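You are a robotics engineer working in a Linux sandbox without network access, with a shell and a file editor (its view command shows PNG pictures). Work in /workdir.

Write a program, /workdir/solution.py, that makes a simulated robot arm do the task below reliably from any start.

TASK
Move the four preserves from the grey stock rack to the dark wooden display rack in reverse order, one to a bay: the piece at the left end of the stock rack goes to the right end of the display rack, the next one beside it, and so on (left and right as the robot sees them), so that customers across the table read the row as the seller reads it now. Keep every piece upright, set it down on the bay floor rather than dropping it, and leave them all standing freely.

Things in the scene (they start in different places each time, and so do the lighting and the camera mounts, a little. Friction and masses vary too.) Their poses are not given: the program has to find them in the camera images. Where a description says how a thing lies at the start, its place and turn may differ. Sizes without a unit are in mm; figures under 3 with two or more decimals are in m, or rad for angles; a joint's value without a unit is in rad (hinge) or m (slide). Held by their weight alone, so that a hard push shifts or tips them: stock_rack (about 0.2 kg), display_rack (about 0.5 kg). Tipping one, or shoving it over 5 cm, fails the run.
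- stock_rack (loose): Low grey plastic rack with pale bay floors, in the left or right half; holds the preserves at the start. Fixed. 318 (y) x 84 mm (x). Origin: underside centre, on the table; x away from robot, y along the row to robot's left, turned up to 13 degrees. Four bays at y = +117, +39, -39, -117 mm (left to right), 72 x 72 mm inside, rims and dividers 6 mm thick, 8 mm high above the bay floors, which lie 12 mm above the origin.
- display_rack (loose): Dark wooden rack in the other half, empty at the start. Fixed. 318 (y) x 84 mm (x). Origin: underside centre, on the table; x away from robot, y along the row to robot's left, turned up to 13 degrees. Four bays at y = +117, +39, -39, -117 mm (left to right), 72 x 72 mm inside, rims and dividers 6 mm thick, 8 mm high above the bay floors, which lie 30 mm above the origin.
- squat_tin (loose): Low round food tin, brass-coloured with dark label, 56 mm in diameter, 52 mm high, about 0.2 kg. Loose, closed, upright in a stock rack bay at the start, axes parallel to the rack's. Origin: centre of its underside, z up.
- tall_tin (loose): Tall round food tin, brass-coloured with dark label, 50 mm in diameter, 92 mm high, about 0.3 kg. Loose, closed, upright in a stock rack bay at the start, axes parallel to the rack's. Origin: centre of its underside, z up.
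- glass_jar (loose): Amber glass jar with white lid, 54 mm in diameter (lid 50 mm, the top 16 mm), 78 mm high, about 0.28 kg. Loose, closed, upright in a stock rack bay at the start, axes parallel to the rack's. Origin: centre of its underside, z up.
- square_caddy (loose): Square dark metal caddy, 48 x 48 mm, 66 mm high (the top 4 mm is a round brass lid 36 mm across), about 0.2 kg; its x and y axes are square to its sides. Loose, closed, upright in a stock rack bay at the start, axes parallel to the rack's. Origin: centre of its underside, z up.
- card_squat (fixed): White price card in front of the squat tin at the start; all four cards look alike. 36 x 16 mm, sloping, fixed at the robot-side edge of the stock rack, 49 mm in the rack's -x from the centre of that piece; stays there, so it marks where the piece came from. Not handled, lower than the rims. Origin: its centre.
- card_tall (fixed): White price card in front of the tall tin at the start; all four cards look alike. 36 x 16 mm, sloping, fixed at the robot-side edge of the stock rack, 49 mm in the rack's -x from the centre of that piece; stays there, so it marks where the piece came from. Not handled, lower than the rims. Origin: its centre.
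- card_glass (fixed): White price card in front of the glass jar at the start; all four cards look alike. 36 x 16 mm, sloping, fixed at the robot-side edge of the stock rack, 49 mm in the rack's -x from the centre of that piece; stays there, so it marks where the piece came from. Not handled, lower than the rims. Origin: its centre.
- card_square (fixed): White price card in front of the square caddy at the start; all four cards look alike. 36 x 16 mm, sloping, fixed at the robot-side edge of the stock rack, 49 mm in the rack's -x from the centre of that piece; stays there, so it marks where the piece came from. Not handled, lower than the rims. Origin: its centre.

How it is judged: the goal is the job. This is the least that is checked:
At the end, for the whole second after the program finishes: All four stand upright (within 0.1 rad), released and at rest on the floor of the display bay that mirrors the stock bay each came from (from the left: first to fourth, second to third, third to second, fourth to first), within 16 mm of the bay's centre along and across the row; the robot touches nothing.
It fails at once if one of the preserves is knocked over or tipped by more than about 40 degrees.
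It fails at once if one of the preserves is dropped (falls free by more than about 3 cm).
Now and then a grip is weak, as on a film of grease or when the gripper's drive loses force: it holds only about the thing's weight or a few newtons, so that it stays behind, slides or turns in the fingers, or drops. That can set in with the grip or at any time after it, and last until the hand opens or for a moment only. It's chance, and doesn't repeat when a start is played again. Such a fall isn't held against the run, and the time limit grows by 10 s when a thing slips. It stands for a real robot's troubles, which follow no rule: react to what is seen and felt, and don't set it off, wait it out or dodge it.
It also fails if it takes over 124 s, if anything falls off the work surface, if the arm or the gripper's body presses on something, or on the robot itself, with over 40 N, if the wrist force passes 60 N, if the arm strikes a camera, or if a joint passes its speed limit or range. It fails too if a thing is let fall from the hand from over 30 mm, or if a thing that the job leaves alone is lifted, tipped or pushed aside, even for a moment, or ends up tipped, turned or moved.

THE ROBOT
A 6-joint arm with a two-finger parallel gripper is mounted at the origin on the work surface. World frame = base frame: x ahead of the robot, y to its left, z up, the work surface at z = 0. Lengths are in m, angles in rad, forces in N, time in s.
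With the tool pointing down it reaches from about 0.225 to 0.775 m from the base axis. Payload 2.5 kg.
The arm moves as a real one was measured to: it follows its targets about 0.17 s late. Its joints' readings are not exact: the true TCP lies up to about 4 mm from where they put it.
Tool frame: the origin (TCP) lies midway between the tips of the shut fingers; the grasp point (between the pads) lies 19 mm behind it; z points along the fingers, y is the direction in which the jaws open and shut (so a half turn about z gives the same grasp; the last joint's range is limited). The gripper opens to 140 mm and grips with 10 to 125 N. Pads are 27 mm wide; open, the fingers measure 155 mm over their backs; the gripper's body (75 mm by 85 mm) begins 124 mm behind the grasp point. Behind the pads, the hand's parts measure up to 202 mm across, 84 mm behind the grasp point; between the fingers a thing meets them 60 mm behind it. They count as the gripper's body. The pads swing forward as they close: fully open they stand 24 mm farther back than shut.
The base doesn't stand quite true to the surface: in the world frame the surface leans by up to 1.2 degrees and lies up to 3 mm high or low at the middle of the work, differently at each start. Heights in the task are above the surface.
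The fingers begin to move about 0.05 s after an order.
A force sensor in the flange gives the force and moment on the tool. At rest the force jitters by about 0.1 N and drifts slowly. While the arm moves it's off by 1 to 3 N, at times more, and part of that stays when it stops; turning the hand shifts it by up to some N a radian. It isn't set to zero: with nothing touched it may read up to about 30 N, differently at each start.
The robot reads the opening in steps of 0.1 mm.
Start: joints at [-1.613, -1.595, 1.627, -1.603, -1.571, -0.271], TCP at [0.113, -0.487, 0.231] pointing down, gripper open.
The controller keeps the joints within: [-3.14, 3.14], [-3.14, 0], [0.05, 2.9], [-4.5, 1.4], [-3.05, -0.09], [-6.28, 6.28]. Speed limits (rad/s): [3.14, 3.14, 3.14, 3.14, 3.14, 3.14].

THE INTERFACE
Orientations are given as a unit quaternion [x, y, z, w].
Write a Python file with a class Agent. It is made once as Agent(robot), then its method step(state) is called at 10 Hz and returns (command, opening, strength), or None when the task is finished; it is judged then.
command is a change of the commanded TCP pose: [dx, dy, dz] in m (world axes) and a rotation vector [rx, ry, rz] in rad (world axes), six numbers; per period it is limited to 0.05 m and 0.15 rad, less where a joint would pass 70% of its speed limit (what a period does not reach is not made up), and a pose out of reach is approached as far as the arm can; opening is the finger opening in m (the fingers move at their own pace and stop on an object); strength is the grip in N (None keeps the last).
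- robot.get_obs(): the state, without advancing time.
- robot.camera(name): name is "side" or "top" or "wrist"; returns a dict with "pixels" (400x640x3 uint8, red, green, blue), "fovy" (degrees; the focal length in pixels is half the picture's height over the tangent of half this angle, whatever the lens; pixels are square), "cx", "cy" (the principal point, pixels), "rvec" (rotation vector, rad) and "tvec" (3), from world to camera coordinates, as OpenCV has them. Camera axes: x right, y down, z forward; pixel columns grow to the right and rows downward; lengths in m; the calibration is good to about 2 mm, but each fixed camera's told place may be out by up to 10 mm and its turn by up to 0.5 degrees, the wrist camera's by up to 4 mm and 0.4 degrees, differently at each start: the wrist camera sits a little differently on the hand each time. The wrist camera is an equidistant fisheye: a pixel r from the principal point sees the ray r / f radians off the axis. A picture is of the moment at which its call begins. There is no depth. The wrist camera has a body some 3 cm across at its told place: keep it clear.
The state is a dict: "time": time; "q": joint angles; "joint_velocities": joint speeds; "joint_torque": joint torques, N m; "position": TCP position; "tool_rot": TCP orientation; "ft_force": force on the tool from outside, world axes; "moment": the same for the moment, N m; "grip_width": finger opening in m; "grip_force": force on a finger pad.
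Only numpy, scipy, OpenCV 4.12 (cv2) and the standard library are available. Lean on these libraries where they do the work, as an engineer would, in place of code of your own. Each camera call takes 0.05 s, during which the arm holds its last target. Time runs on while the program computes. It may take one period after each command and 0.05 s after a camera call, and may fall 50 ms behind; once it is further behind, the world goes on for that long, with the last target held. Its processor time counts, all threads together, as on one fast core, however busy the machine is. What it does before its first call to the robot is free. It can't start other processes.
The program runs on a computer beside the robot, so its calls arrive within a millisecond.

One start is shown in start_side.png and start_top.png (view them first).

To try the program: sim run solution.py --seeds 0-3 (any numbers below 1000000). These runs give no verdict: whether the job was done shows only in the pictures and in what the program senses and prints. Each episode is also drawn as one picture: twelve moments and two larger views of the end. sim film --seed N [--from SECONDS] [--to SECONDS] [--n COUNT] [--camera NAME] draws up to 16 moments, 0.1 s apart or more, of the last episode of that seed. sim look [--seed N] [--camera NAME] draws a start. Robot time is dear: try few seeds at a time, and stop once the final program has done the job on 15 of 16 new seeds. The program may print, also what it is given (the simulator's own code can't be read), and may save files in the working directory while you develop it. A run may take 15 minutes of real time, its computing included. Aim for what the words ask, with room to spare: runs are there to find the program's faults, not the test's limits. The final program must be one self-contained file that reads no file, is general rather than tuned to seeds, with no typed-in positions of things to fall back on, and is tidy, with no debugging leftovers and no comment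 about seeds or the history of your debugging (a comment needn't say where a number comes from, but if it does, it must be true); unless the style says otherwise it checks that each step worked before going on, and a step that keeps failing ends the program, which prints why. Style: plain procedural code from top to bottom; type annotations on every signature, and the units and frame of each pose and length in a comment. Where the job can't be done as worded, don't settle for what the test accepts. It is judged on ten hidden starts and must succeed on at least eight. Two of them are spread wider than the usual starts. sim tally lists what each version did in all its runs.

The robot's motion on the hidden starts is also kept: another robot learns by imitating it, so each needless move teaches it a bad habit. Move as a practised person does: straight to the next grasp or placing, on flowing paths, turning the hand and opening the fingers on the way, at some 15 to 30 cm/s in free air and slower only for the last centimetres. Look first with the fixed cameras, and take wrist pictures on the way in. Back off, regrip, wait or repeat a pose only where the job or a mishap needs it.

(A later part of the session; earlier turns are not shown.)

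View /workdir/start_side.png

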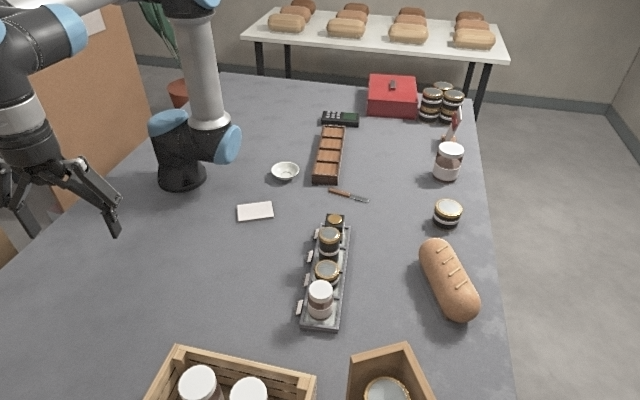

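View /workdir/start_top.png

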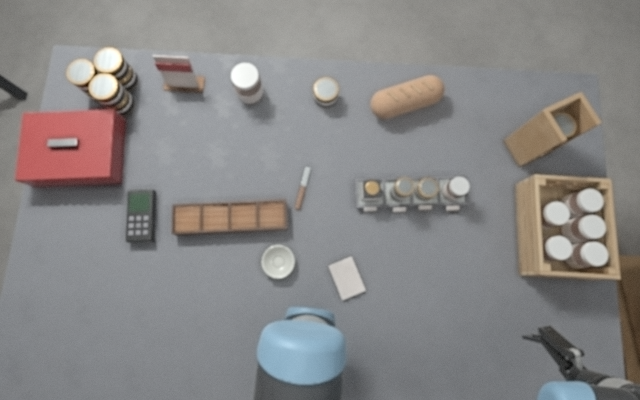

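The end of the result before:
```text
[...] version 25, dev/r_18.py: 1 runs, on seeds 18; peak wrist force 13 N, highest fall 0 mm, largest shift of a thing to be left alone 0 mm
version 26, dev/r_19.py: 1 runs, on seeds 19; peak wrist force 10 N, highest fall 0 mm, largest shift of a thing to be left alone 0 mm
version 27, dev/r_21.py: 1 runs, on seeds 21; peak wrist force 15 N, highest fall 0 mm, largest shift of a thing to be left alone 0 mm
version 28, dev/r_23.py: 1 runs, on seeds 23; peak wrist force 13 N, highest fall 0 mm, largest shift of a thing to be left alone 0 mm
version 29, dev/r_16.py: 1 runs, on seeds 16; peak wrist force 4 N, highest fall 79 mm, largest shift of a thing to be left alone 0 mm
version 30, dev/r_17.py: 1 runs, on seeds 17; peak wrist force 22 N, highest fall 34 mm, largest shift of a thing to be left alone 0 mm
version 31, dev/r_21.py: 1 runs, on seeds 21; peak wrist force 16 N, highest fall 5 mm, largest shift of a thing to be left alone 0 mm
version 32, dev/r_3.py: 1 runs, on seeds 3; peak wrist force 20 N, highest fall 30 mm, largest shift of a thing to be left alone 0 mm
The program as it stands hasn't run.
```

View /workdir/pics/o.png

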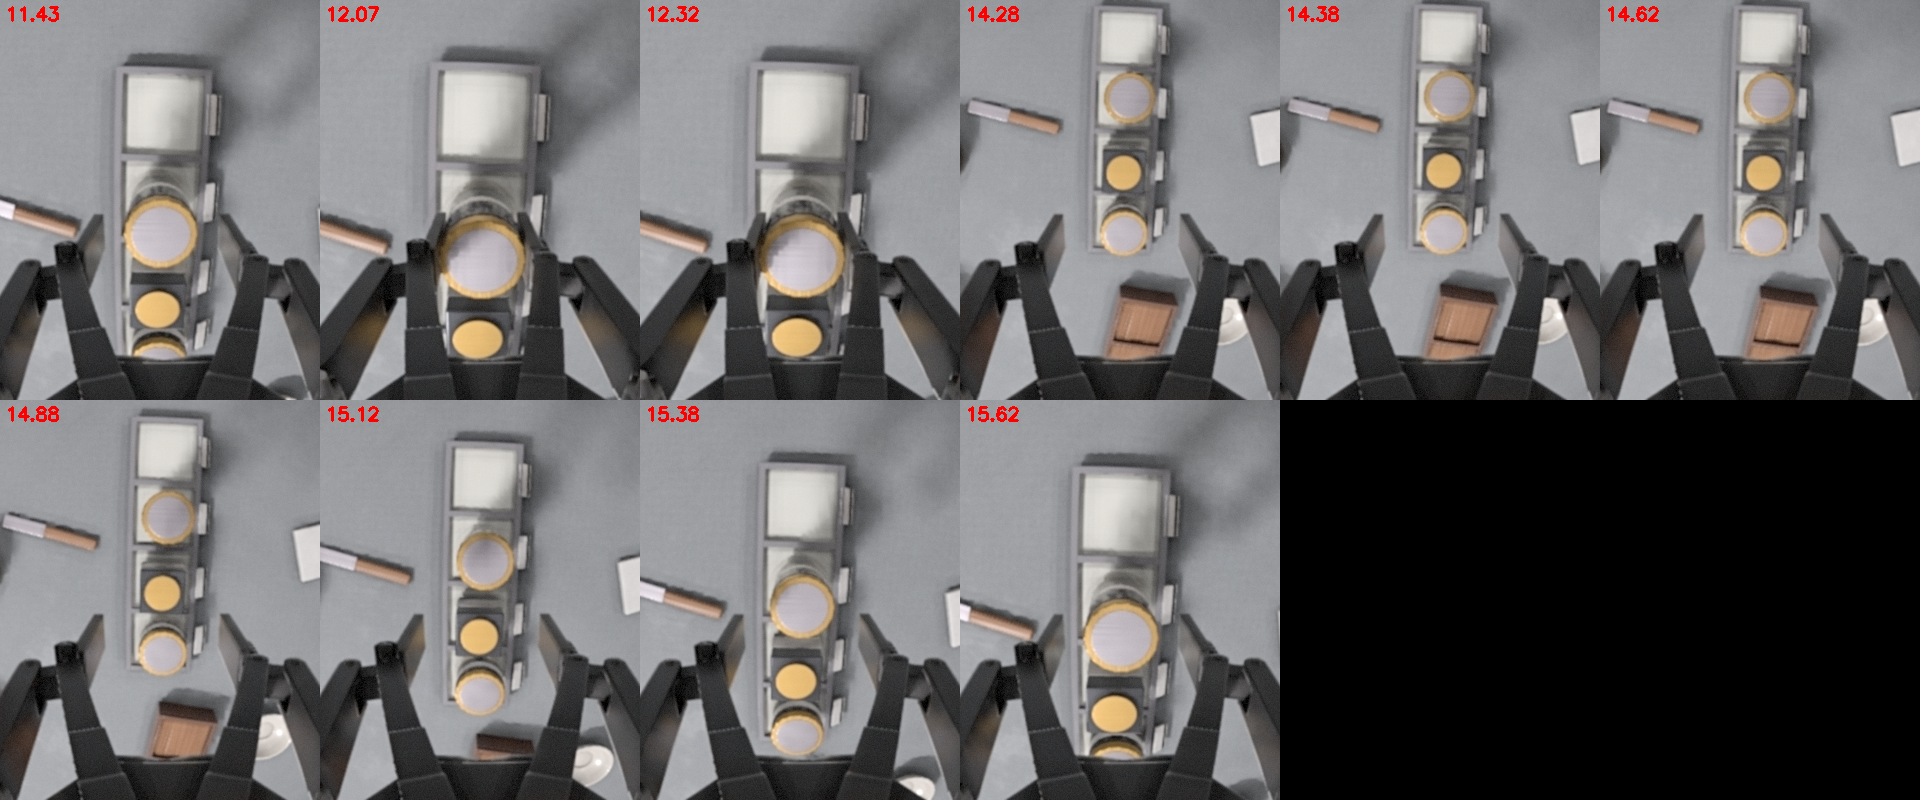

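```bash
cd /workdir; for s in 15 23 11 2; do REP="[('        cell.display = fitted or','        print(\"D\",view.tool_pos*1000,fitted and (fitted.state[:5]*1000,round(float(fitted.support),2), bay_floor(replace(cell,display=fitted),cell.pieces[0])[:3]*1000))\n        cell.display = fitted or')]" V=1 python3 dev/replay.py $s | grep -v None | awk 'NR<=17 || NR%8==0'; echo; done
```

```text
D [ 268.9 -225.3  221.2] (array([ 468.4, -279.6,   25.7,  -81.7,    5. ]), 0.87, array([ 478. , -163. ,   26.2]))
D [ 302.7 -168.4  218.9] (array([ 467.9, -279.5,   26.1,  -81.2,    5.4]), 0.85, array([ 477.4, -162.8,   26.7]))
D [367.9 -57.6 214.8] (array([ 465.9, -280.6,   24.1,  -81.2,   -1.2]), 0.92, array([ 475.4, -163.9,   24. ]))
D [401.7  -0.4 212.8] (array([ 465.3, -279.8,   25.7,  -76.2,    3.1]), 0.86, array([ 474.2, -163.2,   26. ]))
D [466.6 -73.1 103.8] (array([ 464.1, -281.4,   27.2,  -72.5,    6.7]), 0.95, array([ 472.5, -164.7,   28. ]))
D [ 469.3 -132.6   98.4] (array([ 464.4, -281.5,   26.9,  -70.4,    8.3]), 0.86, array([ 472.7, -164.8,   27.8]))
D [ 469.6 -162.3   86.7] (array([ 464.6, -281.6,   26.6,  -69.9,    9.6]), 0.98, array([ 472.8, -164.8,   27.7]))
D [ 469.7 -168.4   70.1] (array([ 464.6, -281.6,   26.6,  -69.9,   10.4]), 0.81, array([ 472.8, -164.8,   27.8]))
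D [ 469.4 -168.3   73.4] (array([ 464.6, -281.6,   26.6,  -70.3,   10.7]), 0.85, array([ 472.8, -164.9,   27.8]))
D [ 469.5 -168.2   91.7] (array([ 464.7, -281.6,   26.6,  -70.5,   10.9]), 0.94, array([ 472.9, -164.9,   27.9]))
D [ 465.7 -102.1  162.9] (array([ 464.6, -281.8,   26.3,  -70.3,   10.7]), 0.58, array([ 472.8, -165.1,   27.6]))
D [ 465.4 -168.5  166.3] (array([ 464.8, -281.9,   26.3,  -70. ,   10.8]), 0.89, array([ 473. , -165.2,   27.5]))
D [ 465.  -218.   152.4] (array([ 465.1, -282.4,   26.2,  -69.4,   10.9]), 0.98, array([ 473.2, -165.7,   27.5]))
D [ 465.  -238.1  117.9] (array([ 465.2, -282.4,   26.2,  -69.4,   11.8]), 0.98, array([ 473.3, -165.7,   27.6]))
D [ 464.9 -242.4   80.9] (array([ 465.1, -282.4,   26. ,  -69.5,   12.6]), 0.91, array([ 473.2, -165.7,   27.5]))
D [ 464.8 -243.3   62.3] (array([ 465.1, -282.5,   25.8,  -69.5,   13.4]), 1.0, array([ 473.2, -165.8,   27.4]))
D [ 465.2 -243.7   48.1] (array([ 465.1, -282.5,   25.7,  -69.7,   14.1]), 0.84, array([ 473.2, -165.8,   27.4]))
D [ 460.  -315.9   97.9] (array([ 465.7, -282.8,   25.7,  -69.9,   13.5]), 0.92, array([ 473.9, -166.1,   27.3]))
D [ 464.6 -300.9  153.2] (array([ 465.6, -282.9,   26. ,  -68.6,   13.4]), 0.68, array([ 473.6, -166.2,   27.6]))

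D [464.  -56.1 214.8] (array([ 653. , -244.1,   34.1, -128.4,    0.6]), 0.9, array([ 668. , -128.1,   34.2]))
D [505.9  -4.7 213. ] (array([ 651.6, -243.9,   36.1, -128. ,   -0.3]), 0.91, array([ 666.5, -127.9,   36.1]))
D [546.6  46.  207.9] (array([ 651.3, -243.8,   36.4, -125. ,    3. ]), 0.98, array([ 665.8, -127.7,   36.8]))
D [629.1 -30.3 113.2] (array([ 650.9, -242.7,   38.7, -125.1,    4.5]), 0.83, array([ 665.6, -126.6,   39.2]))
D [652.1 -88.4 109.8] (array([ 651.5, -243. ,   38.2, -126.3,    2.2]), 1.0, array([ 666.2, -126.9,   38.4]))
D [ 664.2 -120.2   98.6] (array([ 651.7, -243.1,   38. , -126.6,    1. ]), 1.0, array([ 666.5, -127. ,   38.1]))
D [ 666.9 -126.7   89.3] (array([ 651.9, -243.1,   38.1, -126.9,    0.2]), 1.0, array([ 666.7, -127.1,   38.1]))
D [ 667.7 -127.2   74.8] (array([ 651.9, -243.1,   38.3, -127.2,   -0.5]), 0.83, array([ 666.7, -127.1,   38.2]))
D [ 667.5 -127.2   77.8] (array([ 651.9, -243. ,   38.5, -127.6,   -2.2]), 0.89, array([ 666.8, -127. ,   38.2]))
D [ 667.6 -127.2   96.1] (array([ 651.8, -243. ,   38.6, -127.9,   -3. ]), 0.98, array([ 666.7, -127. ,   38.2]))
D [634.9 -68.3 171. ] (array([ 651.6, -242.9,   38.2, -128. ,   -2.6]), 1.0, array([ 666.5, -126.9,   37.9]))
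D [ 646. -133.  175.] (array([ 651.8, -243. ,   38.1, -127.8,   -3.1]), 1.0, array([ 666.7, -126.9,   37.8]))
D [ 654.  -180.6  160.3] (array([ 652. , -243.2,   38. , -127.3,   -2.8]), 0.98, array([ 666.9, -127.1,   37.7]))
D [ 657.3 -199.4  125. ] (array([ 652.3, -243.2,   38. , -127.3,   -3.7]), 0.98, array([ 667.1, -127.2,   37.6]))
D [ 658.  -203.5   87.6] (array([ 652.5, -243.2,   38.2, -127.1,   -4.7]), 0.85, array([ 667.3, -127.1,   37.7]))
D [ 658.3 -204.3   69. ] (array([ 652.7, -242.5,   38.8, -126.9,   -6.5]), 0.98, array([ 667.5, -126.5,   38. ]))
D [ 658.9 -204.4   55.3] (array([ 652.7, -242.2,   39.2, -126.7,   -7.9]), 0.77, array([ 667.5, -126.2,   38.3]))
D [ 648.2 -275.5  112.1] (array([ 653.1, -242.1,   39.2, -126.7,   -9. ]), 1.0, array([ 667.9, -126.1,   38.2]))
D [ 638.5 -328.4  155.5] (array([ 653.3, -241.9,   39.4, -126.9,  -10.7]), 1.0, array([ 668.1, -125.9,   38.1]))

D [ 189.6 -345.2  226.5] (array([ 564.6, -253.8,   22.4, -165.8,   -0.4]), 0.91, array([ 583.9, -138.4,   22.3]))
D [ 222.4 -283.5  224.1] (array([ 561.4, -255.2,   25.5, -167.6,   -4.8]), 0.85, array([ 580.9, -139.8,   24.9]))
D [ 255.3 -221.8  221.8] (array([ 559.7, -255.5,   26.5, -169.5,   -7.6]), 0.87, array([ 579.4, -140.2,   25.6]))
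D [ 287.9 -160.3  219.5] (array([ 558.7, -255.6,   26.8, -170.6,   -9.9]), 0.81, array([ 578.5, -140.3,   25.7]))
D [320.5 -98.7 217.3] (array([ 557.4, -255.7,   27.6, -170.1,  -10.6]), 0.77, array([ 577.2, -140.4,   26.4]))
D [353.  -37.2 215.2] (array([ 557.3, -256.5,   23.7, -166.9,   -1.7]), 0.97, array([ 576.7, -141.1,   23.5]))
D [385.6  24.5 213.2] (array([ 557.8, -255.8,   22.7, -163.3,    1.6]), 0.85, array([ 576.8, -140.4,   22.9]))
D [541.1 -13.9 104.7] (array([ 559.1, -257. ,   19.6, -164.3,   -0.1]), 0.86, array([ 578.2, -141.6,   19.6]))
D [560.5 -78.9 103.6] (array([ 557.8, -256.8,   21.5, -165.2,    1.8]), 0.67, array([ 577. , -141.4,   21.7]))
D [ 573.4 -124.1   93.4] (array([ 557.2, -257. ,   22.4, -166. ,   -0.4]), 0.96, array([ 576.5, -141.6,   22.4]))
D [ 578.  -140.2   70.8] (array([ 557. , -257. ,   23. , -165.2,   -1.4]), 1.0, array([ 576.2, -141.6,   22.9]))
D [ 577.9 -140.1   73.6] (array([ 556.9, -257. ,   23.3, -164.9,   -2.1]), 1.0, array([ 576.2, -141.6,   23.1]))
D [ 578.  -140.    91.9] (array([ 556.9, -257. ,   23.4, -164.6,   -2.9]), 1.0, array([ 576. , -141.6,   23.1]))
D [ 576.6 -132.2  124.4] (array([ 556.7, -257. ,   23.5, -164.5,   -3.5]), 1.0, array([ 575.8, -141.6,   23. ]))
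D [569.6 -95.8 144.6] (array([ 556.4, -257.1,   23.4, -164.2,   -3.4]), 0.91, array([ 575.5, -141.7,   23. ]))
D [557.5 -33.6 145.5] (array([ 556.3, -256.9,   23.3, -164.1,   -3.7]), 0.75, array([ 575.4, -141.5,   22.9]))
D [541.7 -58.6 167. ] (array([ 556.4, -257.1,   23.2, -164. ,   -3.8]), 0.78, array([ 575.5, -141.6,   22.8]))
D [ 563.9 -215.9   86.4] (array([ 557.4, -257.4,   24.7, -163.8,   -7.5]), 0.99, array([ 576.5, -142. ,   23.8]))
D [ 553.8 -292.6   90.8] (array([ 557.8, -256.3,   24.5, -163. ,   -7.6]), 0.95, array([ 576.8, -140.8,   23.6]))
D [ 552.9 -252.   216.2] (array([ 557.5, -255.3,   26.1, -163.3,  -11.2]), 0.79, array([ 576.6, -139.9,   24.8]))
D [ 540.5 -328.7  139.5] (array([ 557.7, -256.1,   25.7, -162. ,  -13. ]), 0.87, array([ 576.6, -140.7,   24.2]))

D [ 272.  -231.6  221. ] (array([ 649.2, -132.1,   19. , -208.3,    4.4]), 0.96, array([673.4, -17.6,  19.5]))
D [ 308.5 -172.3  218.6] (array([ 643.7, -133.9,   24.4, -209.2,    2.8]), 0.89, array([668. , -19.4,  24.7]))
D [ 345.  -113.   216.3] (array([ 640.5, -134.4,   26.9, -208.7,    2.5]), 1.0, array([664.7, -19.9,  27.2]))
D [381.5 -53.6 214.1] (array([ 638.9, -134. ,   27.9, -205.2,    7.5]), 0.95, array([662.7, -19.4,  28.8]))
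D [418.    5.8 211.9] (array([ 637.7, -133.4,   28.5, -204.7,    8. ]), 0.95, array([661.4, -18.9,  29.4]))
D [449.2  63.2 210.9] (array([ 636.4, -134. ,   28.7, -204.1,    7.9]), 0.92, array([660.1, -19.4,  29.6]))
D [467.3 103.7 197.3] (array([ 636. , -134.1,   28.2, -204.2,    6.8]), 0.95, array([659.7, -19.5,  29. ]))
D [473.6 118.6 160.1] (array([ 636.2, -133.5,   27.7, -204.6,    6. ]), 1.0, array([659.9, -18.9,  28.4]))
D [473.7 120.  115.4] (array([ 636.3, -133.4,   27.5, -205.1,    5.7]), 0.92, array([660.1, -18.9,  28.2]))
D [472.3 120.   54.8] (array([ 636.5, -133.8,   27.1, -205.9,    5.4]), 0.91, array([660.4, -19.2,  27.7]))
D [474.8 118.3  71.3] (array([ 636.5, -133.9,   26.8, -206. ,    5.7]), 0.9, array([660.5, -19.4,  27.5]))
D [495.5 103.5  93.4] (array([ 636.5, -133.7,   26.7, -205.8,    6.2]), 1.0, array([660.4, -19.1,  27.4]))
D [541.6  69.9 103. ] (array([ 636.8, -133.3,   26.7, -205.2,    7.3]), 1.0, array([660.7, -18.7,  27.6]))
D [597.9  28.4 103.9] (array([ 637.7, -133.2,   25.9, -203.8,    9. ]), 0.88, array([661.4, -18.6,  27. ]))
D [642.5  -4.6  95.8] (array([ 638.2, -133.4,   25.5, -203.1,    9.9]), 0.96, array([661.8, -18.8,  26.7]))
D [661.2 -18.4  80.8] (array([ 638.4, -133.5,   25.4, -202.1,   11. ]), 1.0, array([661.9, -18.9,  26.7]))
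D [663.7 -20.4  69.6] (array([ 638.5, -133.5,   25.5, -201.3,   11.9]), 1.0, array([661.9, -18.9,  26.9]))
D [525.5 123.6 109.2] (array([ 637.8, -133.5,   24.8, -199.7,   13.5]), 1.0, array([661. , -18.9,  26.4]))
D [648.3 -95.7  50.9] (array([ 639.3, -132.9,   25.4, -198.7,   13.2]), 0.94, array([662.4, -18.2,  27. ]))
D [602.6 -68.6 140.5] (array([ 638.5, -133. ,   25.3, -199.1,   14. ]), 0.92, array([661.7, -18.4,  27. ]))
D [ 633.7 -171.3  146.2] (array([ 639.9, -133. ,   25.9, -198.6,   12.8]), 0.92, array([663. , -18.3,  27.4]))
D [ 599.5 -141.1  145.3] (array([ 639.3, -132.9,   25.6, -197.6,   13.2]), 0.83, array([662.3, -18.2,  27.1]))

numpy/_core/fromnumeric.py:3860: RuntimeWarning: Mean of empty slice.
  return _methods._mean(a, axis=axis, dtype=dtype,
numpy/_core/_methods.py:144: RuntimeWarning: invalid value encountered in scalar divide
  ret = ret.dtype.type(ret / rcount)
numpy/_core/_methods.py:222: RuntimeWarning: Degrees of freedom <= 0 for slice
  ret = _var(a, axis=axis, dtype=dtype, out=out, ddof=ddof,
numpy/_core/_methods.py:180: RuntimeWarning: invalid value encountered in divide
  arrmean = um.true_divide(arrmean, div, out=arrmean,
numpy/_core/_methods.py:214: RuntimeWarning: invalid value encountered in scalar divide
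  ret = ret.dtype.type(ret / rcount)
Traceback (most recent call last):
  File "/workdir/dev/replay.py", line 51, in <module>
    print({k[:5]:(np.mean(v).round(1).item(),np.std(v).round(1).item(),np.max(v).round(1).item()) for k,v in T.items()},nn)
                                                                       ~~~~~~^^^
ValueError: zero-size array to reduction operation maximum which has no identity
numpy/_core/fromnumeric.py:3860: RuntimeWarning: Mean of empty slice.
  return _methods._mean(a, axis=axis, dtype=dtype,
numpy/_core/_methods.py:144: RuntimeWarning: invalid value encountered in scalar divide
  ret = ret.dtype.type(ret / rcount)
numpy/_core/_methods.py:222: RuntimeWarning: Degrees of freedom <= 0 for slice
  ret = _var(a, axis=axis, dtype=dtype, out=out, ddof=ddof,
numpy/_core/_methods.py:180: RuntimeWarning: invalid value encountered in divide
  arrmean = um.true_divide(arrmean, div, out=arrmean,
numpy/_core/_methods.py:214: RuntimeWarning: invalid value encountered in scalar divide
  ret = ret.dtype.type(ret / rcount)
Traceback (most recent call last):
  File "/workdir/dev/replay.py", line 51, in <module>
    print({k[:5]:(np.mean(v).round(1).item(),np.std(v).round(1).item(),np.max(v).round(1).item()) for k,v in T.items()},nn)
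                                                                       ~~~~~~^^^
ValueError: zero-size array to reduction operation maximum which has no identity
```

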